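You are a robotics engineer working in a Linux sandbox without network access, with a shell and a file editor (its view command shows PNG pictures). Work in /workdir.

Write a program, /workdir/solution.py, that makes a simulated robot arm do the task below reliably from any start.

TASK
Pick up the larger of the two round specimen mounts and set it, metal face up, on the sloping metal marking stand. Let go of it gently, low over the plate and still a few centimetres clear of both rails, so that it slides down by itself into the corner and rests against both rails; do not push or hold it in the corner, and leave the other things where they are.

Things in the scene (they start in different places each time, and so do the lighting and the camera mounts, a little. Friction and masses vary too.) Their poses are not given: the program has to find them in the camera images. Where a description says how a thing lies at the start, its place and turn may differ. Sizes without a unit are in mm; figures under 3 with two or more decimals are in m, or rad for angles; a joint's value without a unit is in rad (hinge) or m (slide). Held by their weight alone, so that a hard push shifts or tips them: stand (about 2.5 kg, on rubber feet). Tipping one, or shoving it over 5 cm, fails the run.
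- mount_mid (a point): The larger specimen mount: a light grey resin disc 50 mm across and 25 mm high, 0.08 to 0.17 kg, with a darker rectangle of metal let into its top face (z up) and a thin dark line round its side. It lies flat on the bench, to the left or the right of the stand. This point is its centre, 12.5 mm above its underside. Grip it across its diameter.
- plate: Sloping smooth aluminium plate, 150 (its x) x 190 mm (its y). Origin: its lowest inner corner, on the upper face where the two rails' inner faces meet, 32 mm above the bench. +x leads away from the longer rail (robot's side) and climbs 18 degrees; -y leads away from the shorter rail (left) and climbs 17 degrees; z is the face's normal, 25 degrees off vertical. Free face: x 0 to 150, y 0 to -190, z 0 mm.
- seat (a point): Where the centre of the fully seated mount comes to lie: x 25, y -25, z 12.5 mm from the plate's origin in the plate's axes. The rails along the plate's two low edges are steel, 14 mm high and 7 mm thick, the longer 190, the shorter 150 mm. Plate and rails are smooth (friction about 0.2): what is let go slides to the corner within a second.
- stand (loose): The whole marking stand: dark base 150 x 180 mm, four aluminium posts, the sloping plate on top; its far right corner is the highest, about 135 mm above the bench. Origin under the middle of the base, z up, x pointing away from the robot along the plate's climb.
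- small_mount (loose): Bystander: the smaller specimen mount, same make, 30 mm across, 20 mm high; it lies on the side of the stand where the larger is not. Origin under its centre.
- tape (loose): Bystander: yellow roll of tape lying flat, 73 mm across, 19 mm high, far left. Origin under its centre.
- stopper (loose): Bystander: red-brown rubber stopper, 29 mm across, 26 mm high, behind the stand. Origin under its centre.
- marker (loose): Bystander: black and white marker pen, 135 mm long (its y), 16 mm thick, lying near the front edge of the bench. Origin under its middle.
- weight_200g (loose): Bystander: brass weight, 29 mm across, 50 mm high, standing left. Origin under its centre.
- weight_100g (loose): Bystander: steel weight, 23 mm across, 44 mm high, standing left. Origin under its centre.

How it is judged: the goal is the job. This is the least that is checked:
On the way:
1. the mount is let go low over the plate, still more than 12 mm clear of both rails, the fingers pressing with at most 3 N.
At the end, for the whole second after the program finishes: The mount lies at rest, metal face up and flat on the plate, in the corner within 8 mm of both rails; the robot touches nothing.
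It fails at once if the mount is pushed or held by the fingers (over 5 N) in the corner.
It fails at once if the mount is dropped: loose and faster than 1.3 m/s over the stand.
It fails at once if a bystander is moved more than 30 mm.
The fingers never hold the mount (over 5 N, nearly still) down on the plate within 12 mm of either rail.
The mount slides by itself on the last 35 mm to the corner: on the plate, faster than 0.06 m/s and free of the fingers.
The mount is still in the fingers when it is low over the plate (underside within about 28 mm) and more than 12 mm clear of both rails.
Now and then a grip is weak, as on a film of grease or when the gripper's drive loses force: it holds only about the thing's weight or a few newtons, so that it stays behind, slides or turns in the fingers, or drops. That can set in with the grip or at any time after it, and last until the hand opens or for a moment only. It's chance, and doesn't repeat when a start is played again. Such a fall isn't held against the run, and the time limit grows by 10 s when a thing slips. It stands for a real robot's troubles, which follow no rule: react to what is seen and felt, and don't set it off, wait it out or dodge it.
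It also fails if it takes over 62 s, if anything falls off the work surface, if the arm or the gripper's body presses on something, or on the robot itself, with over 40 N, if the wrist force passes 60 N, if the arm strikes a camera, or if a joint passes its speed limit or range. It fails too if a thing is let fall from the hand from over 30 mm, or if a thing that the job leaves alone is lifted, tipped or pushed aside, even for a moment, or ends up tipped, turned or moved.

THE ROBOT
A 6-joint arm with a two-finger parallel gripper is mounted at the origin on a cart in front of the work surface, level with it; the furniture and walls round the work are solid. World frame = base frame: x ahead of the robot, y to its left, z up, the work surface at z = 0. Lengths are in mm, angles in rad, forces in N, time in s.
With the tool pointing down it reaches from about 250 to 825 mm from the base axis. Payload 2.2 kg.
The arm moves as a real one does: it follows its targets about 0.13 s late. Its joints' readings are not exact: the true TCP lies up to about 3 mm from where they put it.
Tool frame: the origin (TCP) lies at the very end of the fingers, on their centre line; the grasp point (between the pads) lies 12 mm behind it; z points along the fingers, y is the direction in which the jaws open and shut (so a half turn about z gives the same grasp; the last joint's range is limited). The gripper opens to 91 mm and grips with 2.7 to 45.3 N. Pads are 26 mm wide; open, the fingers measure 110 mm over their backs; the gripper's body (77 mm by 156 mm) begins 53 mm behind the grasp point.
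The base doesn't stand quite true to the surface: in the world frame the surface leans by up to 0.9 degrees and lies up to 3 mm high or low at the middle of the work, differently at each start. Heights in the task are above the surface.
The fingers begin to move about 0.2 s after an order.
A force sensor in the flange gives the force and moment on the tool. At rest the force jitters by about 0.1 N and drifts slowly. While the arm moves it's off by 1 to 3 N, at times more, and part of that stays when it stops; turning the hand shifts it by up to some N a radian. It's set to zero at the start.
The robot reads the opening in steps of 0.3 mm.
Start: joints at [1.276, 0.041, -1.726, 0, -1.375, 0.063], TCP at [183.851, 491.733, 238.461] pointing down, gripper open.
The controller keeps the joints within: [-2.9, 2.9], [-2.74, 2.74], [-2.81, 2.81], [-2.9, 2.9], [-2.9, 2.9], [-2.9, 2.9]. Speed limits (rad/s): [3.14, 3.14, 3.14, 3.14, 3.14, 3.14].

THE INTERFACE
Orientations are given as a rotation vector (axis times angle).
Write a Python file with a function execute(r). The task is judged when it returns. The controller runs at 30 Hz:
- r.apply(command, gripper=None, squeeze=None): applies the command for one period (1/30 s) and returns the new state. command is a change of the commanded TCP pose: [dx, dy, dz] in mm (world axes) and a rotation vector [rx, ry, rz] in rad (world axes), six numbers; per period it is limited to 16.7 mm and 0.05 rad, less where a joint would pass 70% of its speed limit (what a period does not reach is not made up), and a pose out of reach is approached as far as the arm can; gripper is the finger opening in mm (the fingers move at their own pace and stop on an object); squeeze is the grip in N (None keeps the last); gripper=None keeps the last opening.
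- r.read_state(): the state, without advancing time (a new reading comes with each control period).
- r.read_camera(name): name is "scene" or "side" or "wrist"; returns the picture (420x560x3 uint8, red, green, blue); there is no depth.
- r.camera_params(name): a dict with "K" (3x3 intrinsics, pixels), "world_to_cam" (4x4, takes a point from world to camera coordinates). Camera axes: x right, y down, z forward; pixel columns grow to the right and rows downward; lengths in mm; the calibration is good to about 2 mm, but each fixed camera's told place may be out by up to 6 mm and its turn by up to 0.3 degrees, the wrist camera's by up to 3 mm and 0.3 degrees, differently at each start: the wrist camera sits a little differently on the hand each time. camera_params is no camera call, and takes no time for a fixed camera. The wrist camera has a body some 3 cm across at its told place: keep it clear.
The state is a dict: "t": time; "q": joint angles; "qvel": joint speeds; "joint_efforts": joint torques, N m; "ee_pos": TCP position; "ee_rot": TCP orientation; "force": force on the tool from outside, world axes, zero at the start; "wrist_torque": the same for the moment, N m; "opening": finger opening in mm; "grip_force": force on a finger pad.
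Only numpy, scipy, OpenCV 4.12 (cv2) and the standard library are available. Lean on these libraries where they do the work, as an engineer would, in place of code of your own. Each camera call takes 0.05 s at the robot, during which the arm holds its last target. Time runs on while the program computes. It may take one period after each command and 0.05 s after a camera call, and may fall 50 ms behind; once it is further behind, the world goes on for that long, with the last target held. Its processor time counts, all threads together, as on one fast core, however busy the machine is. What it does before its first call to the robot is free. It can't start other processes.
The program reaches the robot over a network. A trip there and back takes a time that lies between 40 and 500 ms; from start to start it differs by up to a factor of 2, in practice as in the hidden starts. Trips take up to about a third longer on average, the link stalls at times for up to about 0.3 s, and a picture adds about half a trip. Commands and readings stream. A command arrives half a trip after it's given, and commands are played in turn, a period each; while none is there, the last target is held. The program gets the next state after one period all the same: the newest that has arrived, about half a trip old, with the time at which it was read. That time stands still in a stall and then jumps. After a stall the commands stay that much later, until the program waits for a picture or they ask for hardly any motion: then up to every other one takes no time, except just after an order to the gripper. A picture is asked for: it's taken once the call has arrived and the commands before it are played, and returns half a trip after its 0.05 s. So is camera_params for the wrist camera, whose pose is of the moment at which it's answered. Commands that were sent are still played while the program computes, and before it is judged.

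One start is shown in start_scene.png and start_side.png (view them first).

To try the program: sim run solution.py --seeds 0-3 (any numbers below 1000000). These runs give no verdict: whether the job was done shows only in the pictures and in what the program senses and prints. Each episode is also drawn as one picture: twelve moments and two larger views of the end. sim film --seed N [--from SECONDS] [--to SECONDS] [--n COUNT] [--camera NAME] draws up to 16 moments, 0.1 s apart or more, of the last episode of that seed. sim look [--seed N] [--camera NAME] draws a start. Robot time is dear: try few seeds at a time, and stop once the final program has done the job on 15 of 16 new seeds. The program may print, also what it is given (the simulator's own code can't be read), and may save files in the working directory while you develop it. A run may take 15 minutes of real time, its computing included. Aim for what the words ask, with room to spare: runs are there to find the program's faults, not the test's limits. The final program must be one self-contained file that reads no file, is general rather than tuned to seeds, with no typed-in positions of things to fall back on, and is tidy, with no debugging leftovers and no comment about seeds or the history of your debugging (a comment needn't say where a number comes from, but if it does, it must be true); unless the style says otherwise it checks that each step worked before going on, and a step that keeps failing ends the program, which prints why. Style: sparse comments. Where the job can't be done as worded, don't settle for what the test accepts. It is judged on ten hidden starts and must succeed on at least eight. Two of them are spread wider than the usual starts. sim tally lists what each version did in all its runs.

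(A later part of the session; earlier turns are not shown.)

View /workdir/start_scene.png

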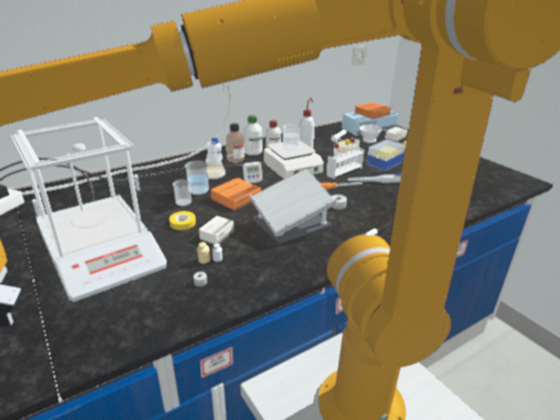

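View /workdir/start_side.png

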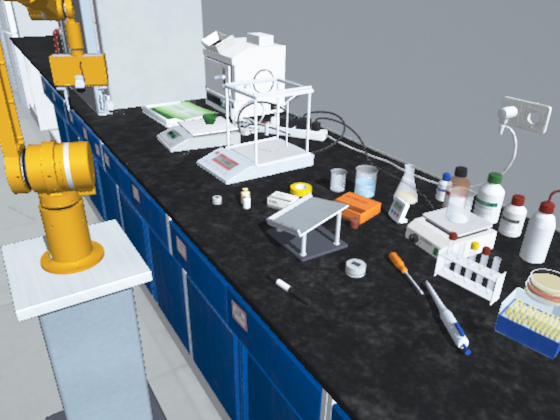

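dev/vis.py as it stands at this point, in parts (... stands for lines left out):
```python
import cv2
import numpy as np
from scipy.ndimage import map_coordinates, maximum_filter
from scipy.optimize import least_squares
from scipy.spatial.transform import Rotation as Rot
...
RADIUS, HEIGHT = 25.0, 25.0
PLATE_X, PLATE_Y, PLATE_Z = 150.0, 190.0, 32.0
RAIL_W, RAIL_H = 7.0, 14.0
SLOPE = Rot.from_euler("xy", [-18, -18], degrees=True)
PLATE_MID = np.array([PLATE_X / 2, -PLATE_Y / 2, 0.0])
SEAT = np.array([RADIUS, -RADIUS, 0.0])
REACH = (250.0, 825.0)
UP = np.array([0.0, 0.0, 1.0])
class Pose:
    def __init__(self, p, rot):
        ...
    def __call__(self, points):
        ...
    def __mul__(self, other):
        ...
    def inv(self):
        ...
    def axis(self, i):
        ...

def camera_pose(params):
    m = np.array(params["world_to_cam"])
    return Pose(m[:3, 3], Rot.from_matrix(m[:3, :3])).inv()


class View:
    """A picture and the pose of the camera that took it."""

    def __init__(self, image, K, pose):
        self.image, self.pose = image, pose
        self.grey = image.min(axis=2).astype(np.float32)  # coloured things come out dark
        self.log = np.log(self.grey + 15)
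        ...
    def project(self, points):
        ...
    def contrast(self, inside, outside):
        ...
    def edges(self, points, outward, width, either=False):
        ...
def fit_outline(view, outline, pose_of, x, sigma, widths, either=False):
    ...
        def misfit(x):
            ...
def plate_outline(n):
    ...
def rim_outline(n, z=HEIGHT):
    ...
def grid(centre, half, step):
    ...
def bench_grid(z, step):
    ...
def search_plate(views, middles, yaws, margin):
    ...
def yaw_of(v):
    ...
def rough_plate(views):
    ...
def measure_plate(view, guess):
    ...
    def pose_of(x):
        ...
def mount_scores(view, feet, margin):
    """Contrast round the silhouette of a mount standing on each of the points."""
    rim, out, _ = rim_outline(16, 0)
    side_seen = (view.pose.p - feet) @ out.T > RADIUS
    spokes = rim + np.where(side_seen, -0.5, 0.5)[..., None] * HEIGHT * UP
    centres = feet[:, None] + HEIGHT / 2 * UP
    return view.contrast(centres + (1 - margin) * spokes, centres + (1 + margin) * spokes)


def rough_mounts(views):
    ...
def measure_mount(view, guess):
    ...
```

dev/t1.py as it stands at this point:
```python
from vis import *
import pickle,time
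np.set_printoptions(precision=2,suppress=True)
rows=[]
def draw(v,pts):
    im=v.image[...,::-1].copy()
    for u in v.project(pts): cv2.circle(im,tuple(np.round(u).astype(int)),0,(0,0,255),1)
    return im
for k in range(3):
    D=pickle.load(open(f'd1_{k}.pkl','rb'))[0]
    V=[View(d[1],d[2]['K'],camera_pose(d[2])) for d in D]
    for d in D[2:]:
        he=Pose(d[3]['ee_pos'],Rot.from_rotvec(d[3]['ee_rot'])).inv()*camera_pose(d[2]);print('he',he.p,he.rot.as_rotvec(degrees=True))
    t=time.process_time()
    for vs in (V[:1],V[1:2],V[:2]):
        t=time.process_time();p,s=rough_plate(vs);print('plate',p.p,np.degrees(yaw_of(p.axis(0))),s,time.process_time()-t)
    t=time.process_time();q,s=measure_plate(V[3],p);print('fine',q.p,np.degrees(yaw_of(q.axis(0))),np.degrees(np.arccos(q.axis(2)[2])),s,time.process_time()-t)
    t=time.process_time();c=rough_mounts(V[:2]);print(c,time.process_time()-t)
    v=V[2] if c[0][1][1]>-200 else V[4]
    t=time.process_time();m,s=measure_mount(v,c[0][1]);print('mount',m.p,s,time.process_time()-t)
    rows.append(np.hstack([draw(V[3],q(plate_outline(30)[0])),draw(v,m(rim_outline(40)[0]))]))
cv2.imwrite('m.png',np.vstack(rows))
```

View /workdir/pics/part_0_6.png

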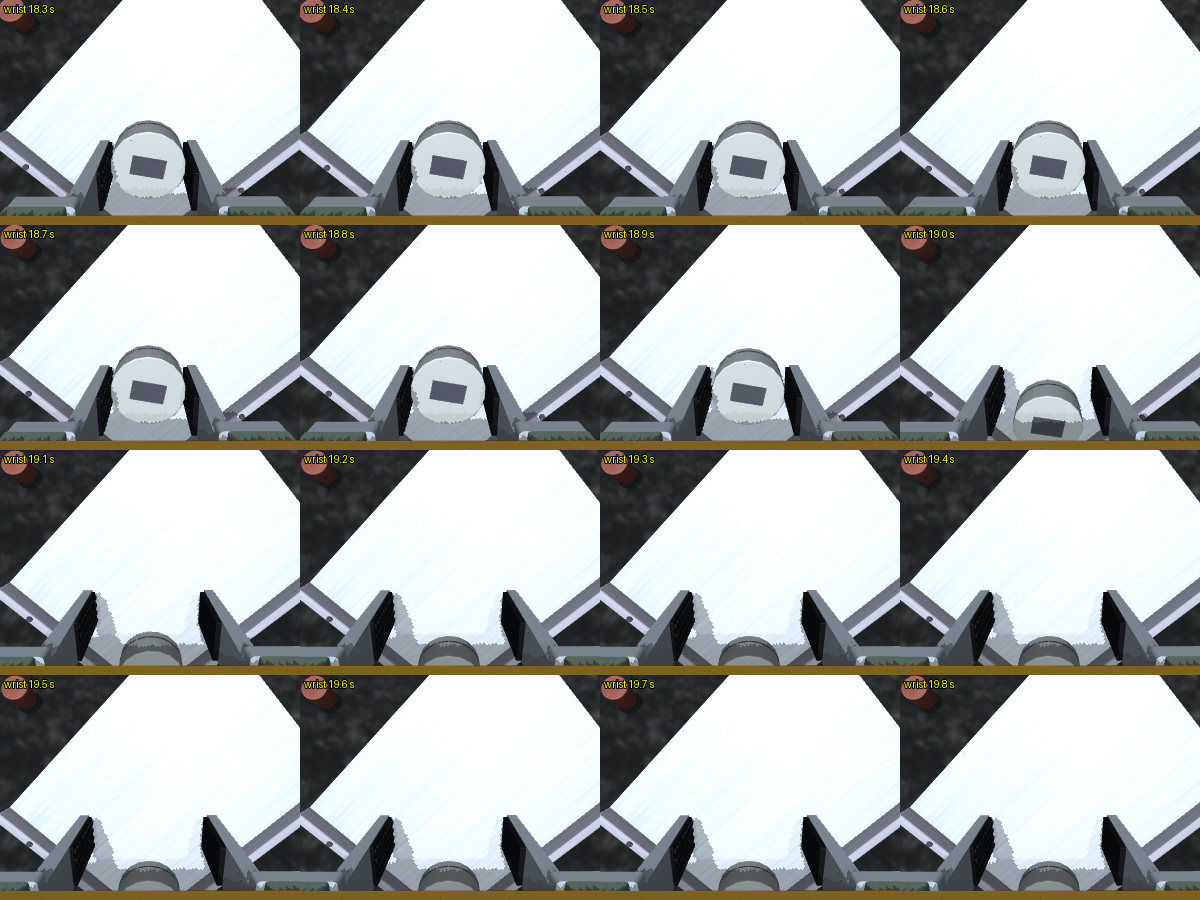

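```bash
cd /workdir; cat > solution.py <<'E'
"""Set the larger specimen mount on the marking stand and let it slide into the corner."""
import cv2
import numpy as np
from scipy.ndimage import map_coordinates, uniform_filter1d
from scipy.optimize import least_squares
from scipy.spatial.transform import Rotation as Rot

cv2.setNumThreads(1)

UP = np.array([0.0, 0.0, 1.0])
FLIP = Rot.from_euler("x", np.pi)
RATE = 30
REACH = (250.0, 825.0)

RADIUS, HEIGHT = 25.0, 25.0
PLATE_X, PLATE_Y, PLATE_Z = 150.0, 190.0, 32.0
RAIL_W, RAIL_H = 7.0, 14.0
SLOPE = Rot.from_euler("xy", [-18, -18], degrees=True)
PLATE_MID = np.array([PLATE_X / 2, -PLATE_Y / 2, 0.0])
SEAT = np.array([RADIUS, -RADIUS, 0.0])

SQUEEZE = 22.0
OPENING = 76.0
TIP_HEIGHT = 5.5  # fingertips above the bench at the grasp
TEST_LIFT = 12.0
CARRY_Z = 60.0
TRAVEL_Z = 170.0
STAND_OFF = 62.0  # from the plate's edge to the carried mount's centre
CLEAR_OF_RAILS = 38.0
CROSS_GAP, HOVER_GAP, RELEASE_GAP = 25.0, 14.0, 2.5
ATTEMPTS = 4

# Fingers, body and camera as boxes (centre, half size) in the tool frame.
HAND_BOXES = [((0, 0, -30), (13, OPENING / 2 + 10, 30)),
              ((0, 0, -130), (39, 78, 72)),
              ((70, 0, -160), (30, 20, 28))]


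class Failure(Exception):
    pass


class Retry(Exception):
    pass


class Pose:
    def __init__(self, p, rot=Rot.identity()):
        self.p, self.rot = np.array(p, float), rot

    def __call__(self, points):
        return np.asarray(points, float) @ self.rot.as_matrix().T + self.p

    def __mul__(self, other):
        return Pose(self(other.p), self.rot * other.rot)

    def inv(self):
        return Pose(-self.rot.inv().apply(self.p), self.rot.inv())

    def axis(self, i):
        return self.rot.as_matrix()[:, i]

    def shifted(self, d):
        return Pose(self.p + d, self.rot)


def yaw_of(v):
    return np.arctan2(v[1], v[0])


def down(yaw):
    return Rot.from_euler("z", yaw) * FLIP


def lattice(*axes):
    return np.stack(np.meshgrid(*axes, indexing="ij"), -1).reshape(-1, len(axes))


def span(half, step):
    return np.arange(-half, half + step / 2, step)


def square(centre, half, step):
    return centre + lattice(span(half, step), span(half, step), [0])


def bench_grid(z, step):
    g = square(z * UP, REACH[1], step)
    return g[(g[:, 0] > REACH[0]) & (np.hypot(g[:, 0], g[:, 1]) < REACH[1])]


# ---------------------------------------------------------------- vision

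def camera_pose(params):
    m = np.array(params["world_to_cam"])
    return Pose(m[:3, 3], Rot.from_matrix(m[:3, :3])).inv()


class View:
    """A picture and the pose of the camera that took it."""

    def __init__(self, image, K, pose):
        self.image, self.pose = image, pose
        self.grey = image.min(axis=2).astype(np.float32)  # coloured things come out dark
        self.log = np.log(self.grey + 15)
        inv = pose.inv()
        self.M, self.t = np.array(K) @ inv.rot.as_matrix(), np.array(K) @ inv.p

    def project(self, points):
        h = points @ self.M.T + self.t
        return h[..., :2] / np.maximum(h[..., 2:], 1e-3)

    def sample(self, points):
        uv = self.project(points).astype(np.float32)
        return np.vstack([cv2.remap(self.log, uv[i:i + 30000], None, cv2.INTER_LINEAR, borderValue=np.nan)
                          for i in range(0, len(uv), 30000)])

    def step(self, inside, outside):
        return np.nan_to_num(self.sample(inside) - self.sample(outside))

    def contrast(self, inside, outside):
        """How clearly each outline is brighter inside than outside, at most 1."""
        return np.clip(self.step(inside, outside) / 0.6, -0.5, 1).mean(axis=1)

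    def edges(self, points, out, along, width, either_way):
        """The strongest edge across an outline at each of its points."""
        uv = self.project(points)
        along = self.project(points + along) - uv
        normal = np.c_[along[:, 1], -along[:, 0]] / np.linalg.norm(along, axis=1, keepdims=True)
        normal *= np.sign(np.sum(normal * (self.project(points + out) - uv), axis=1))[:, None]
        s = span(width, 0.25)
        line = uv[:, None] + s[None, :, None] * normal[:, None]
        image, least = (self.log, 0.15) if width > 4 else (self.grey, 4)
        a, b = (map_coordinates(image, (line + k * normal[:, None])[..., ::-1].T, order=1, cval=np.nan).T
                for k in (-0.75, 0.75))
        fall = np.nan_to_num(np.abs(a - b) if either_way else a - b)
        best = fall.argmax(axis=1)
        found = (fall.max(axis=1) > least) & (best > 0) & (best < len(s) - 1)
        return uv + s[best, None] * normal, normal, found


def fit_outline(view, outline, pose_of, start, sigma, widths, either_way=False):
    """Fit pose_of(x) to the view's edges; returns the pose and the share of the outline that agrees."""
    points, out = outline
    x = start = np.array(start, float)
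    sigma = np.array(sigma, float)
    for width in widths:
        pose = pose_of(x)
        uv, normal, found = view.edges(pose(points), pose.rot.apply(out), pose.rot.apply(np.cross(UP, out)),
                                       width, either_way)

        def misfit(x):
            return np.sum((view.project(pose_of(x)(points)) - uv) * normal, axis=1)[found]

        x = least_squares(lambda x: np.r_[misfit(x), 0.5 * (x - start) / sigma], x, x_scale=sigma,
                          loss="cauchy", f_scale=max(0.5, width / 6), max_nfev=12).x
    return pose_of(x), np.sum(np.abs(misfit(x)) < 1.0) / len(points)


def plate_outline(n):
    """Points and outward directions along the free edges and the rails' outer top edges."""
    sides = [((PLATE_X, -8, 0), (PLATE_X, 4 - PLATE_Y, 0), (1, 0, 0)),
             ((8, -PLATE_Y, 0), (PLATE_X - 4, -PLATE_Y, 0), (0, -1, 0)),
             ((-RAIL_W, 0, RAIL_H), (-RAIL_W, 6 - PLATE_Y, RAIL_H), (-1, 0, 0)),
             ((0, RAIL_W, RAIL_H), (PLATE_X - 6, RAIL_W, RAIL_H), (0, 1, 0))]
    return (np.vstack([np.linspace(a, b, n) for a, b, _ in sides]),
            np.repeat([s[2] for s in sides], n, axis=0).astype(float))


def rim(n, z=HEIGHT, half_angle=np.pi):
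    a = ((np.arange(n) + 0.5) / n * 2 - 1) * half_angle
    out = np.c_[np.cos(a), np.sin(a), np.zeros(n)]
    return out * RADIUS + z * UP, out


def search_plate(views, middles, yaws, margin):
    points, out = plate_outline(6)
    best = (None, -np.inf)
    for yaw in yaws:
        rot = Rot.from_euler("z", yaw) * SLOPE
        inside, outside = (middles[:, None] + rot.apply(points + k * out - PLATE_MID) for k in (-margin, margin))
        score = np.mean([v.contrast(inside, outside) for v in views], axis=0)
        if score.max() > best[1]:
            best = Pose(middles[score.argmax()] - rot.apply(PLATE_MID), rot), score.max()
    return best


def measure_plate(view, guess):
    yaws = yaw_of(guess.axis(0)) + np.radians(span(24, 3))
    start, _ = search_plate([view], square(guess(PLATE_MID), 48, 6), yaws, 7)

    def pose_of(x):
        rot = Rot.from_rotvec(x[3:]) * start.rot
        return Pose(start(PLATE_MID) + x[:3] - rot.apply(PLATE_MID), rot)

    return fit_outline(view, plate_outline(30), pose_of, np.zeros(6), (20, 20, 8, .004, .004, .2), (12, 6, 2.5, 2.5))


def mount_scores(view, feet, margin):
    """Contrast round the silhouette of a mount standing on each of the points."""
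    ring, out = rim(16, 0)
    side_seen = (view.pose.p - feet) @ out.T > RADIUS
    spokes = ring + np.where(side_seen, -0.5, 0.5)[..., None] * HEIGHT * UP
    centres = feet[:, None] + HEIGHT / 2 * UP
    return view.contrast(centres + (1 - margin) * spokes, centres + (1 + margin) * spokes)


def mount_candidates(views, plate):
    feet = bench_grid(0, 5)
    feet = feet[np.linalg.norm(feet - plate(PLATE_MID), axis=1) < 520]
    score = np.max([mount_scores(view, feet, 0.22) for view in views], axis=0)
    found = []
    while len(found) < 3 and score.max() > 0.7:
        found.append(feet[score.argmax()])
        score[np.linalg.norm(feet - found[-1], axis=1) < 45] = -1
    return found


def measure_mount(view, guess):
    feet = square(guess, 70, 2.5)
    foot = feet[mount_scores(view, feet, 0.14).argmax()]
    return fit_outline(view, rim(72), Pose, foot, (20, 20, 6), (7, 4, 2.5))


def metal_face_up(view, mount):
    _, out = rim(24)
    centre, border = (mount(r * out + HEIGHT * UP)[None] for r in (3, 20))
    return np.mean(view.step(border, centre) > 0.15) > 0.5


def match_mount(view, near, outline, shifts, pitches):
    """Find the mount close to a pose, whether it is lighter or darker than what lies behind it."""
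    points, out = outline
    middle = HEIGHT / 2 * UP

    def pose_of(x):
        turn = Rot.from_euler("y", x[3])
        return near * Pose(x[:3] + middle - turn.apply(middle), turn)

    offsets = near.rot.apply(shifts)[:, None]
    scores = []
    for pitch in pitches:
        pose = pose_of(np.r_[0, 0, 0, pitch])
        step = view.step(offsets + pose(points - out), offsets + pose(points + out))
        scores.append(np.minimum(np.abs(step), 0.12).mean(axis=1))
    scores = np.array(scores)
    starts = [np.r_[shifts[scores[i].argmax()], pitches[i]] for i in np.argsort(-scores.max(axis=1))[:4]]
    sigma = (5, 5, 5, 0.1 if len(pitches) > 1 else 0.002)
    return max((fit_outline(view, outline, pose_of, x, sigma, (4, 2.5, 2), True) for x in starts),
               key=lambda fit: fit[1])


def held_outline():
    """The top rim and the part of the bottom rim that faces the wrist camera."""
    return tuple(np.vstack(part) for part in zip(rim(48), rim(14, 0, 0.75)))


# ---------------------------------------------------------------- motion

class Arm:
    def __init__(self, r):
        self.r = r
        params = r.camera_params("wrist")
        self.state = r.read_state()
        self.target = self.pose
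        self.K, self.eye = params["K"], self.pose.inv() * camera_pose(params)
        self.holding = False

    @property
    def pose(self):
        return Pose(self.state["ee_pos"], Rot.from_rotvec(self.state["ee_rot"]))

    def check_hold(self):
        if self.holding and self.state["opening"] < 2 * RADIUS - 8:
            raise Retry("the mount slipped out of the fingers")

    def step(self, pose=None, **grip):
        pose = pose or self.target
        command = np.r_[pose.p - self.target.p, (pose.rot * self.target.rot.inv()).as_rotvec()]
        self.state, self.target = self.r.apply(command, **grip), pose
        self.check_hold()

    def wait(self, seconds, until=lambda state: False):
        for _ in range(round(seconds * RATE)):
            self.step()
            if until(self.state):
                return True
        return False

    def move(self, *poses, speed=300.0, force_limit=None):
        """Pass through the poses with rounded corners; False if stopped by a push along the fingers."""
        start, force = self.target, np.array(self.state["force"])
        knots = np.array([np.r_[p.p, (p.rot * start.rot.inv()).as_rotvec()] for p in (start, *poses)])
        legs = np.diff(knots, axis=0)
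        seconds = np.maximum(np.linalg.norm(legs[:, :3], axis=1) / speed, np.linalg.norm(legs[:, 3:], axis=1) / 0.9)
        ticks = np.r_[0, np.cumsum(seconds * RATE + 1e-3)]
        path = np.array([np.interp(np.arange(-6, ticks[-1] + 8), ticks, k) for k in knots.T]).T
        for size in (9, 5):
            path = uniform_filter1d(path, size, axis=0, mode="nearest")
        for x in path[1:]:
            self.step(Pose(x[:3], Rot.from_rotvec(x[3:]) * start.rot))
            if force_limit and (force - self.state["force"]) @ self.target.axis(2) > force_limit:
                return False
        return True

    def travel(self, pose):
        """Move to a pose, crossing above the stand's height."""
        self.move(*(p.shifted(max(0, TRAVEL_Z - p.p[2]) * UP) for p in (self.target, pose)), pose, speed=350)

    def open(self):
        self.holding = False
        self.step(gripper=OPENING)
        if not self.wait(2.5, lambda s: s["opening"] > OPENING - 4):
            raise Failure("the gripper does not open")

    def look(self):
        for _ in range(3):
            self.wait(0.25)
            image = self.r.read_camera("wrist")
            self.state = self.r.read_state()
            if np.abs(self.state["qvel"]).max() < 0.04:
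                break
        self.check_hold()
        error = self.target.inv() * self.pose
        if np.linalg.norm(error.p) > 5 or error.rot.magnitude() > 0.02:
            self.target = self.pose
        return View(image, self.K, self.pose * self.eye)

    def look_from_afar(self):
        params = {name: self.r.camera_params(name) for name in ("side", "scene")}
        return [View(self.r.read_camera(name), p["K"], camera_pose(p)) for name, p in params.items()]

    def camera_at(self, point, rot):
        return Pose(point - rot.apply(self.eye.p), rot)


# ---------------------------------------------------------------- the job

def uphill_frame(plate):
    """Axes of a mount lying on the plate, x straight up the slope."""
    z = plate.axis(2)
    x = UP - z * z[2]
    x /= np.linalg.norm(x)
    return Rot.from_matrix(np.c_[x, np.cross(z, x), z])


def stand_frame(plate):
    return Pose(plate.p - PLATE_Z * UP, Rot.from_euler("z", yaw_of(plate.axis(0))))


def find_plate(arm, views):
    middles = bench_grid(PLATE_Z + SLOPE.apply(PLATE_MID)[2], 16)
    for trusted in (views, views[:1], views[1:]):
        plate, score = search_plate(trusted, middles, np.radians(span(60, 10)), 16)
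        if score < 0.5:
            continue
        for height in (325, 345):
            # From over the high end the plate's side faces are hidden, so its outline is exact.
            arm.travel(arm.camera_at(plate((PLATE_X - 25, 35 - PLATE_Y, height)), uphill_frame(plate) * FLIP))
            fitted, share = measure_plate(arm.look(), plate)
            if share > 0.7 and abs(fitted.p[2] - PLATE_Z) < 22:
                return fitted
            if share > 0.35:
                plate = fitted
    raise Failure("the stand's plate was not found")


def find_mount(arm, guesses):
    for guess in guesses:
        for _ in range(3):
            rot = down(yaw_of(guess))
            arm.travel(arm.camera_at(guess + rot.apply((10, 0, -TRAVEL_Z + self_height(arm))), rot))
            view = arm.look()
            mount, share = measure_mount(view, guess)
            overhead = np.linalg.norm((view.pose.p - mount.p)[:2]) < 35
            if overhead and share > 0.7 and abs(mount.p[2]) < 20:
                return mount, view
            if share < 0.3:
                break
            guess = mount.p * (1, 1, 0)
    raise Failure("the large mount was not found lying flat on the bench")


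def clearance(tool, points):
    local = tool.inv()(points)
    return min(np.linalg.norm(np.maximum(np.abs(local - centre) - half, 0), axis=1).min(initial=np.inf)
               for centre, half in HAND_BOXES)


def plan_grasp(mount, view, plate):
    """The grasp that keeps the hand clearest of the stand and of whatever shows near the mount."""
    top = plate(lattice(np.linspace(-RAIL_W, PLATE_X, 17), np.linspace(-PLATE_Y, RAIL_W, 21), [RAIL_H / 2]))
    stand = np.vstack([top - k * (top[:, 2:] - mount.p[2]) * UP for k in np.linspace(0, 1, 8)])
    near = square(mount.p + HEIGHT * UP, 84, 3)
    near = near[np.linalg.norm((near - mount.p)[:, :2], axis=1) > RADIUS + 8]
    value = cv2.medianBlur(view.image.max(axis=2), 7)
    things = near[map_coordinates(value, view.project(near)[:, ::-1].T, order=0) > 2.6 * np.median(value)]

    radial = yaw_of(mount.p)
    handy = (radial + yaw_of(uphill_frame(plate).as_matrix()[:, 0])) / 2
    options = []
    for yaw in radial + np.radians(span(100, 10)):
        tool = Pose(mount.p + TIP_HEIGHT * UP, down(yaw))
        room = clearance(tool, stand)
        if room > 3:
            options.append((min(room, clearance(tool, things) + 3, 35) - 5 * abs(yaw - handy), tool))
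    if not options:
        raise Failure("the mount lies too close to the stand to be gripped")
    return max(options, key=lambda option: option[0])[1]


def see_in_hand(arm, held):
    """The mount's present pose in the tool frame, or None if it can't be made out."""
    view = arm.look()
    near, outline = arm.pose * held, held_outline()
    mount, share = match_mount(view, near, outline, np.zeros((1, 3)), [0.0])
    if share < 0.75:
        shifts = lattice(span(15, 1.25), [0], np.arange(-20, 5, 1.5))
        moved, moved_share = match_mount(view, near, outline, shifts, np.radians(span(40, 5)))
        if moved_share > share + 0.1:
            mount, share = moved, moved_share
    return arm.pose.inv() * mount if share > 0.45 else None


def pitch_of(held):
    return (FLIP * held.rot).as_rotvec()[1]


def carrying(held, foot, rot, most_pitch=0.26):
    """Tool pose that brings the held mount's lowest point onto the plane (foot, rot), as flat as it may."""
    pitch = pitch_of(held)
    left = pitch - np.clip(pitch, -most_pitch, most_pitch)
    tool = Pose(foot, rot) * Pose((0, 0, 0), Rot.from_euler("y", left)) * held.inv()
    lowest = np.vstack([(tool * held)(rim(24, 0)[0]), tool([(-13, 0, 1), (13, 0, 1)])])
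    normal = rot.apply(UP)
    return tool.shifted(-((lowest - foot) @ normal).min() * normal)


def put_back(arm, mount, held, reason):
    if held:
        arm.move(carrying(held, mount.p + 2 * UP, Rot.from_euler("z", yaw_of(arm.target.axis(0)))),
                 speed=60, force_limit=8)
    arm.open()
    raise Retry(reason)


def pick(arm, mount, grasp):
    arm.step(gripper=OPENING)
    arm.travel(grasp.shifted(50 * UP))
    if not arm.move(grasp, speed=70, force_limit=10):
        raise Retry("the fingers met something on the way down")
    arm.step(gripper=0, squeeze=SQUEEZE)
    gripped = arm.wait(2.0, lambda s: s["grip_force"] > 0.7 * SQUEEZE)
    if not gripped or abs(arm.state["opening"] - 2 * RADIUS) > 3:
        arm.open()
        raise Retry("no firm grip across the mount")
    arm.holding = True

    view = arm.look()
    expected = Pose(mount.p, grasp.rot * FLIP)
    seen, share = match_mount(view, expected, held_outline(), lattice(span(6, 1), span(6, 1), span(4.5, 1.5)), [0.0])
    held = arm.pose.inv() * (seen if share > 0.45 else expected)

    arm.move(grasp.shifted(TEST_LIFT * UP), speed=60)
    now = see_in_hand(arm, held)
    if (not now or np.linalg.norm(now.p - held.p) > 2.5 or abs(pitch_of(now)) > 0.1
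            or arm.state["grip_force"] < 0.7 * SQUEEZE):
        put_back(arm, mount, now, "the grip did not hold in the test lift")
    return now


def way_round(mount, grasp, plate):
    """Low waypoints from the mount's place to the strip of bench in front of the stand."""
    stand = stand_frame(plate)
    x, y, _ = stand.inv()(mount.p)
    way = [grasp.shifted(CARRY_Z * UP)]
    if x > -STAND_OFF and not -PLATE_Y < y < 0:
        beside = STAND_OFF if y >= 0 else -PLATE_Y - STAND_OFF
        way.append(Pose(stand((-STAND_OFF - 10, beside, CARRY_Z + TIP_HEIGHT)), grasp.rot))
    return way


def place(arm, mount, grasp, held, plate):
    rot = uphill_frame(plate)
    slope = plate.rot.inv().apply(rot.apply((1, 0, 0)))
    spot = SEAT + slope * CLEAR_OF_RAILS / np.abs(slope[:2]).min()
    entry = np.array([-STAND_OFF, spot[1], 0])

    def over(point, gap):
        return carrying(held, plate(point + gap * UP), rot)

    way = way_round(mount, grasp, plate)
    arm.move(*way, over(entry, CROSS_GAP), speed=200)
    held = see_in_hand(arm, held)
    if not held or abs(pitch_of(held)) > 0.6:
        arm.move(*way[::-1], grasp.shifted(22 * UP), speed=200)
        put_back(arm, mount, held, "the mount turned in the fingers")

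    arm.move(over(entry, CROSS_GAP), over(spot, CROSS_GAP), over(spot, HOVER_GAP), speed=150)
    held = see_in_hand(arm, held) or held
    if arm.move(over(spot, RELEASE_GAP), speed=25, force_limit=6):
        arm.wait(0.2)
    arm.open()
    arm.wait(0.5)


def seated(arm, plate):
    """Back away from the plate and check that the mount lies face up against both rails."""
    rot = uphill_frame(plate)
    above = arm.camera_at(plate(SEAT) + rot.apply((120, 0, 270)), rot * FLIP)
    arm.move(arm.target.shifted(-50 * arm.target.axis(2)), above, speed=200)
    for _ in range(2):
        view = arm.look()
        mount, share = match_mount(view, Pose(plate(SEAT), rot), rim(72), square(np.zeros(3), 10, 1), [0.0])
        # Take the position along the line of sight at the known height of the top face.
        eye, top = plate.inv()([view.pose.p, mount(HEIGHT * UP)])
        offset = (eye + (top - eye) * (HEIGHT - eye[2]) / (top[2] - eye[2]) - SEAT)[:2]
        if share > 0.45 and np.abs(offset).max() < 6 and metal_face_up(view, mount):
            return True
    return False


def run(r):
    arm = Arm(r)
    views = arm.look_from_afar()
    plate = find_plate(arm, views)
    guesses = mount_candidates(views, plate)
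    for attempt in range(ATTEMPTS):
        mount, view = find_mount(arm, guesses)
        if attempt and not metal_face_up(view, mount):
            raise Failure("the mount fell with its metal face down")
        grasp = plan_grasp(mount, view, plate)
        try:
            place(arm, mount, grasp, pick(arm, mount, grasp), plate)
        except Retry as why:
            print(f"attempt {attempt + 1}: {why}")
            dropped, where = arm.holding, arm.pose.p * (1, 1, 0)
            arm.holding = False
            arm.move(arm.target.shifted((TRAVEL_Z - arm.target.p[2]) * UP), speed=200)
            arm.open()
            guesses = [mount.p * (1, 1, 0)]
            if dropped:
                x, y, _ = stand_frame(plate).inv()(where)
                if x > -STAND_OFF / 2 and -PLATE_Y < y < RADIUS and seated(arm, plate):
                    return "the mount slipped over the plate and slid into the corner, face up"
                guesses = mount_candidates(arm.look_from_afar(), plate) + [where]
                guesses.sort(key=lambda guess: np.linalg.norm(guess - where) > 150)
            continue
        if not seated(arm, plate):
            raise Failure("the mount was let go but is not seen face up in the corner")
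        return "the mount rests face up in the corner"
    raise Failure(f"the mount could not be carried to the plate in {ATTEMPTS} attempts")


def execute(r):
    try:
        print("done:", run(r))
    except Failure as why:
        print("stopped:", why)
E
sed -i 's/guess + rot.apply((10, 0, -TRAVEL_Z + self_height(arm)))/guess + rot.apply((10, 0, arm.eye.p[2] - TRAVEL_Z))/' solution.py
cat > dev/hook.py <<'E'


import pickle as _pk, os as _os
_PICS, _LOG = [], []
_look, _afar, _exec, _step = Arm.look, Arm.look_from_afar, execute, Arm.step
def _l(self):
    v = _look(self); _PICS.append(('wrist', v.image, self.K, v.pose.p, v.pose.rot, self.state)); return v
def _a(self):
    vs = _afar(self)
    for n, v in zip(('side', 'scene'), vs): _PICS.append((n, v.image, self.r.camera_params(n)['K'], v.pose.p, v.pose.rot, self.state))
    return vs
def _s(self, *a, **k):
    try: _step(self, *a, **k)
    finally: _LOG.append(self.state)
Arm.look, Arm.look_from_afar, Arm.step = _l, _a, _s
def _wrap(name, fmt):
    f = globals()[name]
    def g(*a, **k):
        o = f(*a, **k); print(' ', round(_LOG[-1]['t'], 1) if _LOG else 0, name, fmt(o, a)); return o
    globals()[name] = g
_wrap('measure_plate', lambda o, a: (o[0].p, round(np.degrees(yaw_of(o[0].axis(0)))), round(float(o[1]), 2)))
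_wrap('measure_mount', lambda o, a: (o[0].p, round(float(o[1]), 2), a[1], bool(metal_face_up(a[0], o[0]))))
_wrap('plan_grasp', lambda o, a: round(np.degrees(yaw_of(o.axis(0)))))
_wrap('match_mount', lambda o, a: ((a[1].inv() * o[0]).p, round(np.degrees((a[1].inv() * o[0]).rot.as_rotvec()[1]), 1).item(), round(float(o[1]), 2), len(a[3])))
def execute(r):
    np.set_printoptions(precision=1, suppress=True)
    try: _exec(r)
    finally:
        q = np.array([s['q'] for s in _LOG]); print('  q', q.min(0), q.max(0))
        k = len([f for f in _os.listdir('dev') if f.startswith('d3_')]); print('  log', k)
        _pk.dump((_PICS, _LOG), open(f'dev/d3_{k}.pkl', 'wb'))
E
cat solution.py dev/hook.py > dev/p3.py; for s in 1 2 7; do sim run dev/p3.py --seeds $s; done
```

```text
seed 1: ran (22.57 s, 0.24 s of it while the program computed)
  peaks (forces smoothed over 0.04 s; joint_speed as a share of its limit): {'wrist_N': 2.15, 'joint_speed': 0.32}
  printed:
      4.2 measure_plate (array([ 460.7, -161.9,   35.4]), 20, 1.0)
      6.3 measure_mount (array([ 413.9, -472.3,    0.8]), 1.0, array([ 410., -480.,    0.]), True)
      6.3 plan_grasp -39
      10.0 match_mount (array([-1.5,  2.3, -0.3]), 1.9, 0.95, 1183)
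      11.5 match_mount (array([-0.,  0., -0.]), 0.0, 0.94, 1)
      14.2 match_mount (array([-0. ,  0.1, -0.2]), -0.8, 0.95, 1)
      16.4 match_mount (array([-0.3,  0.1, -0.2]), 0.1, 0.84, 1)
      20.6 match_mount (array([-4.5,  0.7, -5.6]), -0.0, 0.85, 441)
    done: the mount rests face up in the corner
      q [-0.8 -0.6 -2.4 -0.2 -1.4 -0.1] [ 1.3  0.5 -1.6  0.  -0.5  0.4]
      log 0
seed 1 drawn, picture: /workdir/pics/film_7_1.png
1 run
seed 2: ran (27.62 s, 0.24 s of it while the program computed)
  peaks (forces smoothed over 0.04 s; joint_speed as a share of its limit): {'wrist_N': 4.75, 'joint_speed': 0.56}
  printed:
      5.4 measure_plate (array([ 558.8, -113.6,   33. ]), -19, 1.0)
      7.8 measure_mount (array([ 428.2, -349.9,   -4.4]), 0.97, array([ 420., -335.,    0.]), True)
      7.8 plan_grasp -129
      13.6 match_mount (array([-4.2, -0.6, -0. ]), 0.7, 0.94, 1183)
      15.3 match_mount (array([-0.1, -0. , -0.2]), -0.0, 0.94, 1)
      18.4 match_mount (array([-0.2,  0.1, -0.4]), -0.0, 0.95, 1)
      20.8 match_mount (array([-0.3, -0.1, -0.7]), 0.0, 0.79, 1)
      25.3 match_mount (array([ 1.1, -0.5,  8.2]), 0.0, 0.51, 441)
    done: the mount rests face up in the corner
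      q [-0.6 -0.4 -2.2 -0.6 -1.4  0.1] [ 1.3  0.4 -1.7  0.  -0.8  1.6]
      log 1
seed 2 drawn, picture: /workdir/pics/film_8_2.png
1 run
seed 7: ran (25.31 s, 0.25 s of it while the program computed)
  peaks (forces smoothed over 0.04 s; joint_speed as a share of its limit): {'wrist_N': 4.26, 'joint_speed': 0.7}
  printed:
      4.9 measure_plate (array([437.3, -84.8,  36.9]), -13, 1.0)
      7.1 measure_mount (array([ 430.4, -417.7,   -1.8]), 1.0, array([ 430., -410.,    0.]), True)
      7.1 plan_grasp -14
      11.4 match_mount (array([-0.8,  1.2, -1.4]), 0.6, 0.9, 1183)
      13.1 match_mount (array([ 0., -0., -0.]), 0.0, 0.87, 1)
      16.5 match_mount (array([-0.1,  0. , -0.2]), -0.2, 0.97, 1)
      18.8 match_mount (array([-0.3,  0. , -0.6]), 0.0, 0.85, 1)
      23.2 match_mount (array([-2.8,  0.8, -4.2]), 0.0, 0.79, 441)
    done: the mount rests face up in the corner
      q [-0.7 -0.6 -2.6 -0.5 -1.4 -0.5] [ 1.3  0.5 -1.6  0.  -0.8  1.4]
      log 2
seed 7 drawn, picture: /workdir/pics/film_9_7.png
1 run
```

```bash
cd /workdir; cat > dev/show.py <<'E'
import cv2,numpy as np,pickle,sys
rows=[]
for k in sys.argv[1:]:
    P,L=pickle.load(open(f'dev/d3_{k}.pkl','rb'))
    I=[cv2.putText(np.ascontiguousarray(p[1][...,::-1]),f"{k} {p[5]['t']:.1f}",(5,25),0,.8,(0,255,0),2) for p in P if p[0]=='wrist']
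    I+=[I[0]*0]*(-len(I)%4); rows+=[np.hstack(I[i:i+4]) for i in range(0,len(I),4)]
cv2.imwrite('dev/m.png',cv2.resize(np.vstack(rows),None,fx=.8,fy=.8,interpolation=cv2.INTER_AREA))
E
python3 dev/show.py 1 2
```

View /workdir/dev/m.png

View /workdir/pics/film_8_2.png

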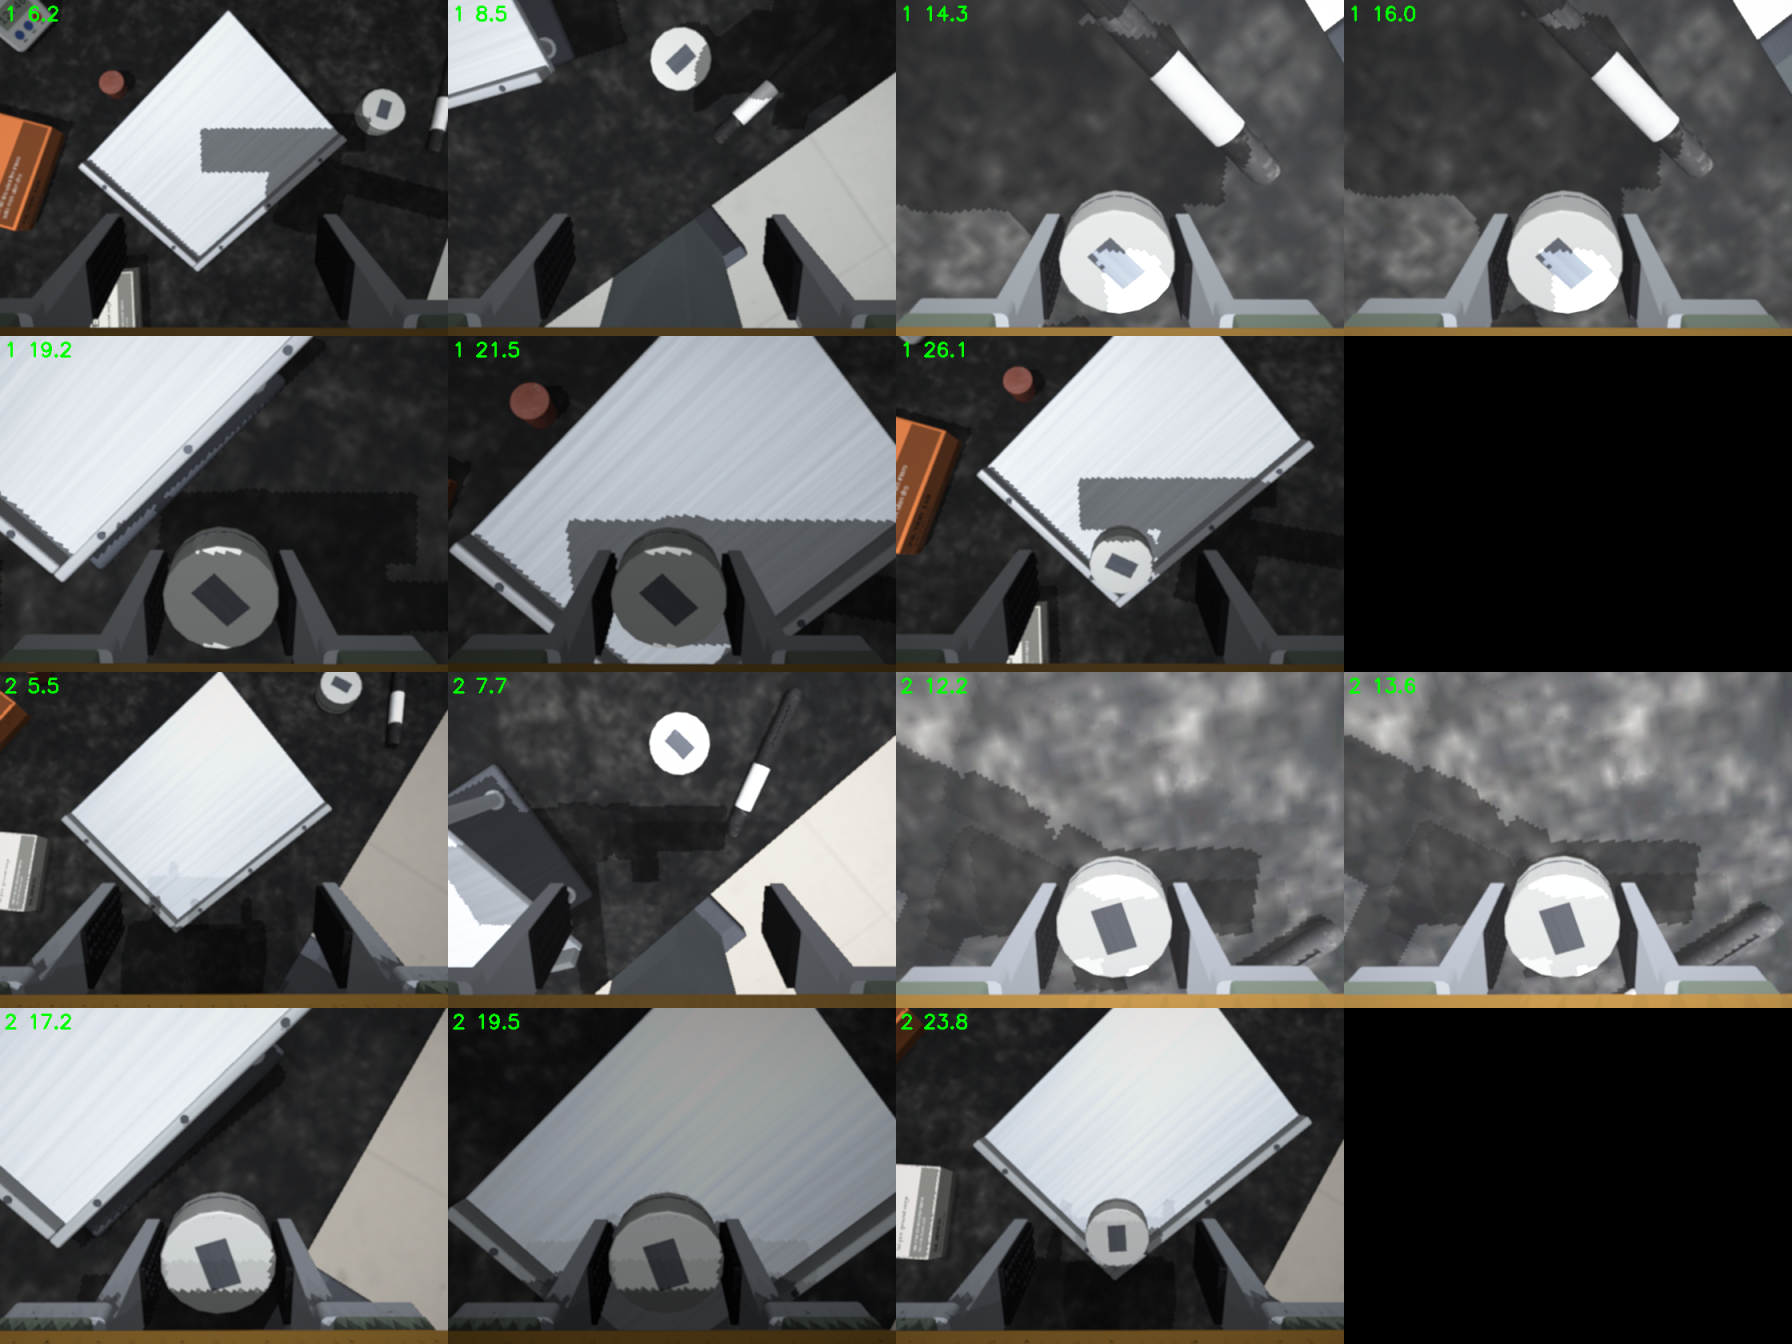

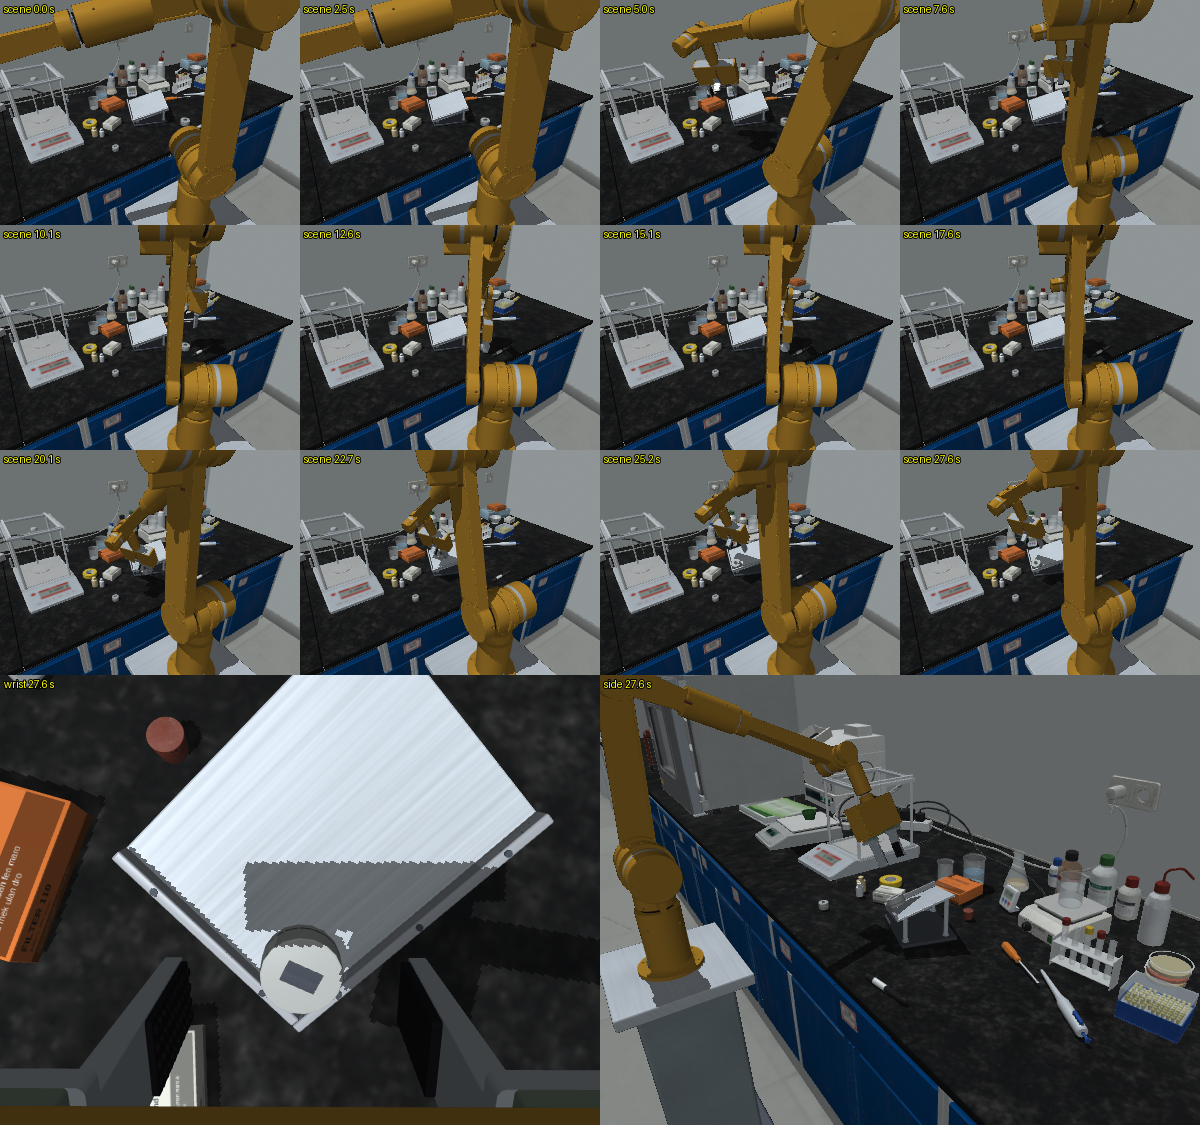

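```bash
cd /workdir; cat > dev/kin.py <<'E'
import numpy as np,pickle,glob
from scipy.spatial.transform import Rotation as R
from scipy.optimize import least_squares
np.set_printoptions(precision=2,suppress=True)
S=[s for f in glob.glob('dev/d3_*.pkl') for s in pickle.load(open(f,'rb'))[1]]
Q=np.array([s['q'] for s in S]);P=np.array([s['ee_pos'] for s in S]);RR=R.from_rotvec([s['ee_rot'] for s in S])
def fk(x,Q):
    h,a,o,l1,l2,e,d=x
    r=lambda ax,t:R.from_euler(ax,t)
    R1=r('z',Q[:,0]);R2=R1*r('y',Q[:,1]);R3=R2*r('y',-Q[:,2]);R5=R3*r('z',Q[:,3])*r('y',-Q[:,4])
    return R1.apply([a,o,h])+R2.apply([0,0,l1])+R3.apply([e,0,l2])+R5.apply([0,0,d])
o=least_squares(lambda x:(fk(x,Q)-P).ravel(),[300,0,0,400,400,0,250]);print(o.x,np.abs(o.fun).max())
L=pickle.load(open('dev/d3_2.pkl','rb'))[1]
for s in L[::10]: print(round(s['t'],1),s['ee_pos'].round(),s['q'],s['qvel'],s['force'].round(1))
E
python3 dev/kin.py
```

```text
[243.58   8.96 -31.26 382.21 504.58 -15.94 299.65] 12.765323108022585
1.7 [184. 491. 238.] [ 1.28  0.04 -1.73  0.   -1.37  0.06] [ 0.  0.  0. -0. -0. -0.] [-0.   0.1  0.3]
2.0 [184. 491. 238.] [ 1.28  0.04 -1.73  0.   -1.37  0.06] [-0.  0.  0.  0.  0.  0.] [-0.1  0.2 -0.1]
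2.3 [184. 491. 241.] [ 1.28  0.03 -1.73  0.   -1.37  0.07] [-0.03 -0.12 -0.04 -0.01 -0.    0.17] [-0.1  1.4 -0.4]
2.7 [208. 426. 243.] [ 1.22 -0.11 -1.87 -0.06 -1.36  0.26] [-0.21 -0.48 -0.46 -0.19  0.03  0.61] [ 0.6  0.4 -0.1]
3.1 [241. 339. 243.] [ 1.12 -0.3  -2.04 -0.13 -1.35  0.48] [-0.32 -0.49 -0.42 -0.21 -0.    0.59] [ 0.8 -0.8 -1.1]
3.4 [270. 263. 243.] [ 1.01 -0.44 -2.15 -0.19 -1.37  0.65] [-0.42 -0.42 -0.32 -0.2  -0.05  0.48] [-1.4 -1.4  1.2]
3.7 [295. 194. 243.] [ 0.88 -0.54 -2.23 -0.25 -1.38  0.76] [-0.53 -0.31 -0.23 -0.17 -0.01  0.35] [-0.1 -2.2  0.6]
4.1 [328. 100. 244.] [ 0.65 -0.62 -2.29 -0.31 -1.37  0.87] [-0.66 -0.11 -0.1  -0.14  0.11  0.25] [-0.9 -0.6 -0.5]
4.4 [357.  19. 245.] [ 0.42 -0.63 -2.31 -0.35 -1.31  0.95] [-0.73  0.09  0.   -0.12  0.23  0.25] [-1.8 -1.2  0.5]
4.7 [384. -65. 240.] [ 0.19 -0.56 -2.29 -0.38 -1.22  1.05] [-0.67  0.31  0.15 -0.1   0.27  0.34] [-1.4 -2.3  1.1]
5.8 [ 408. -126.  240.] [ 0.03 -0.46 -2.24 -0.41 -1.16  1.14] [-0.  0.  0. -0. -0. -0.] [-2.8 -1.4  0.2]
6.2 [ 408. -126.  240.] [ 0.03 -0.46 -2.24 -0.41 -1.16  1.14] [-0.01  0.   -0.    0.    0.    0.  ] [-2.2 -1.2  0.4]
6.5 [ 405. -152.  234.] [-0.07 -0.44 -2.22 -0.34 -1.13  0.99] [-0.88  0.26  0.2   0.59  0.16 -1.28] [-2.8 -0.2  1.8]
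6.8 [ 396. -252.  205.] [-0.43 -0.24 -2.08 -0.12 -1.12  0.48] [-1.01  0.87  0.64  0.56 -0.19 -1.51] [-1.7 -2.9  1. ]
7.8 [ 382. -361.  171.] [-0.69  0.08 -1.81 -0.   -1.24  0.07] [-0.    0.01  0.    0.   -0.    0.  ] [-0.8 -2.   0.3]
8.1 [ 382. -360.  171.] [-0.69  0.09 -1.81 -0.   -1.24  0.07] [-0.  0.  0.  0. -0.  0.] [-1.2 -2.2  0.5]
8.4 [ 384. -362.  171.] [-0.69  0.09 -1.81 -0.   -1.24  0.05] [-0.01  0.09  0.1   0.   -0.01 -0.29] [-2.4 -1.2  0.1]
8.8 [ 408. -391.  171.] [-0.71  0.18 -1.7   0.   -1.25 -0.22] [-0.04  0.32  0.36  0.   -0.04 -0.92] [-1.6 -2.4  0.1]
9.1 [ 429. -415.  145.] [-0.71  0.28 -1.64  0.   -1.22 -0.44] [-0.01  0.32  0.    0.    0.4  -0.31] [-0.5 -1.9 -1.2]
9.4 [ 433. -420.   74.] [-0.72  0.37 -1.68  0.   -1.09 -0.47] [ 0.    0.2  -0.1  -0.    0.29 -0.01] [-1.  -1.1 -0.7]
9.7 [ 432. -418.   55.] [-0.72  0.39 -1.7   0.   -1.05 -0.47] [ 0.    0.02 -0.02 -0.    0.05  0.  ] [-1.1 -2.6  0.4]
10.1 [ 431. -417.   36.] [-0.72  0.41 -1.71  0.   -1.02 -0.47] [-0.    0.09 -0.03 -0.    0.11 -0.  ] [-1.  -2.3  0.3]
10.4 [ 431. -417.   13.] [-0.72  0.44 -1.72  0.   -0.98 -0.47] [-0.    0.08 -0.02  0.01  0.1   0.  ] [-0.2 -1.8  0.5]
10.8 [ 431. -417.    5.] [-0.72  0.46 -1.72  0.   -0.96 -0.47] [-0.  0.  0. -0.  0. -0.] [-0.6 -2.8  0.5]
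11.1 [ 431. -417.    5.] [-0.72  0.46 -1.72  0.   -0.96 -0.47] [ 0.  0. -0. -0. -0.  0.] [-0.5 -2.2  0.5]
11.4 [ 431. -417.    5.] [-0.72  0.46 -1.72  0.   -0.96 -0.47] [ 0. -0. -0.  0. -0.  0.] [-0.5 -2.2  1. ]
12.4 [ 431. -417.    5.] [-0.72  0.46 -1.72  0.   -0.96 -0.47] [-0. -0. -0. -0.  0. -0.] [-1.  -1.5  4.8]
12.8 [ 431. -417.    5.] [-0.72  0.46 -1.72  0.   -0.96 -0.47] [ 0.  0.  0.  0. -0.  0.] [-0.7 -1.5  4.4]
13.7 [ 429. -416.   15.] [-0.72  0.44 -1.72  0.   -0.98 -0.47] [-0. -0.  0.  0. -0.  0.] [-0.2 -2.8 -1.3]
14.1 [ 430. -417.   16.] [-0.72  0.44 -1.72  0.   -0.98 -0.47] [ 0. -0.  0. -0. -0. -0.] [-0.5 -2.  -1.6]
14.4 [ 430. -417.   20.] [-0.72  0.43 -1.72  0.   -0.99 -0.47] [ 0.   -0.08  0.02 -0.   -0.11  0.  ] [-0.6 -2.7 -2.6]
14.8 [ 428. -415.   61.] [-0.72  0.36 -1.72  0.   -1.05 -0.47] [ 0.   -0.36 -0.19  0.   -0.1   0.  ] [-0.7 -3.7 -0.7]
15.1 [ 387. -380.   73.] [-0.72  0.23 -1.86  0.   -1.05 -0.47] [-0.   -0.47 -0.54 -0.    0.07 -0.  ] [ 0.2 -2.9  0.2]
15.4 [ 338. -337.   76.] [-0.72  0.07 -2.04  0.   -1.03 -0.47] [-0.   -0.51 -0.53  0.    0.07  0.15] [-0.6 -1.7 -1.6]
15.8 [ 323. -279.   77.] [-0.63 -0.13 -2.23 -0.01 -0.94 -0.21] [ 0.51 -0.62 -0.59 -0.17  0.39  1.33] [ 0.4 -2.8 -1.1]
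16.1 [ 335. -220.   75.] [-0.43 -0.31 -2.4  -0.12 -0.84  0.28] [ 0.81 -0.52 -0.51 -0.6   0.26  1.97] [-2.5 -2.9 -0.2]
16.4 [ 350. -155.   74.] [-0.12 -0.43 -2.54 -0.38 -0.8   1.01] [ 0.92 -0.11 -0.24 -0.8  -0.    2.09] [-2.4 -2.5 -1.1]
17.4 [ 353. -120.   67.] [ 0.06 -0.42 -2.58 -0.53 -0.84  1.4 ] [ 0.   -0.   -0.   -0.   -0.    0.01] [-2.2 -2.4 -0.6]
17.8 [ 352. -120.   66.] [ 0.06 -0.42 -2.58 -0.53 -0.84  1.4 ] [-0.    0.07 -0.    0.   -0.   -0.  ] [-2.1 -1.5 -0.7]
18.1 [ 373. -125.   73.] [ 0.04 -0.36 -2.52 -0.53 -0.83  1.38] [-0.11  0.34  0.35  0.    0.06 -0.09] [-2.8 -1.7 -1.3]
18.4 [ 408. -134.   85.] [ 0.01 -0.26 -2.42 -0.53 -0.82  1.35] [-0.1   0.36  0.38  0.02  0.02 -0.11] [-3.5 -1.5 -1. ]
18.8 [ 463. -147.  100.] [-0.03 -0.12 -2.27 -0.52 -0.81  1.31] [-0.07  0.25  0.22  0.01  0.07 -0.05] [-1.9 -1.7 -1.1]
19.8 [ 474. -151.   97.] [-0.04 -0.09 -2.25 -0.52 -0.79  1.31] [-0.  0.  0.  0.  0.  0.] [-2.3 -1.8 -1.7]
20.1 [ 474. -151.   96.] [-0.04 -0.09 -2.25 -0.52 -0.79  1.31] [-0.    0.02 -0.    0.    0.01  0.  ] [-1.9 -1.7 -1.1]
20.4 [ 475. -153.   92.] [-0.04 -0.08 -2.25 -0.52 -0.78  1.31] [-0.02  0.05 -0.   -0.03  0.05  0.02] [-2.6 -1.5 -0.2]
20.7 [ 477. -155.   87.] [-0.05 -0.06 -2.25 -0.53 -0.77  1.31] [-0.    0.01  0.   -0.    0.01  0.  ] [-2.5 -2.5 -0.2]
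21.1 [ 477. -156.   87.] [-0.05 -0.06 -2.25 -0.53 -0.77  1.31] [-0. -0. -0.  0.  0. -0.] [-2.4 -1.6 -0.1]
21.4 [ 477. -156.   87.] [-0.05 -0.06 -2.25 -0.53 -0.77  1.31] [-0.  0.  0.  0.  0. -0.] [-2.6 -1.6  1.2]
21.8 [ 477. -156.   87.] [-0.05 -0.06 -2.25 -0.53 -0.77  1.31] [ 0.  0. -0. -0.  0.  0.] [-2.7 -1.9  1. ]
22.0 [ 477. -156.   87.] [-0.05 -0.06 -2.25 -0.53 -0.77  1.31] [ 0. -0. -0.  0.  0.  0.] [-2.6 -1.5  1.2]
22.4 [ 477. -156.   87.] [-0.05 -0.06 -2.25 -0.53 -0.77  1.31] [ 0. -0. -0.  0.  0.  0.] [-2.4 -1.9  1. ]
22.8 [ 472. -151.  101.] [-0.04 -0.1  -2.25 -0.52 -0.81  1.3 ] [ 0.14 -0.32  0.    0.15 -0.34 -0.08] [-2.2 -2.5  0.1]
23.1 [ 457. -123.  151.] [ 0.03 -0.22 -2.24 -0.47 -0.95  1.29] [ 0.25 -0.33  0.04  0.12 -0.43  0.  ] [-2.6 -3.   0.2]
```

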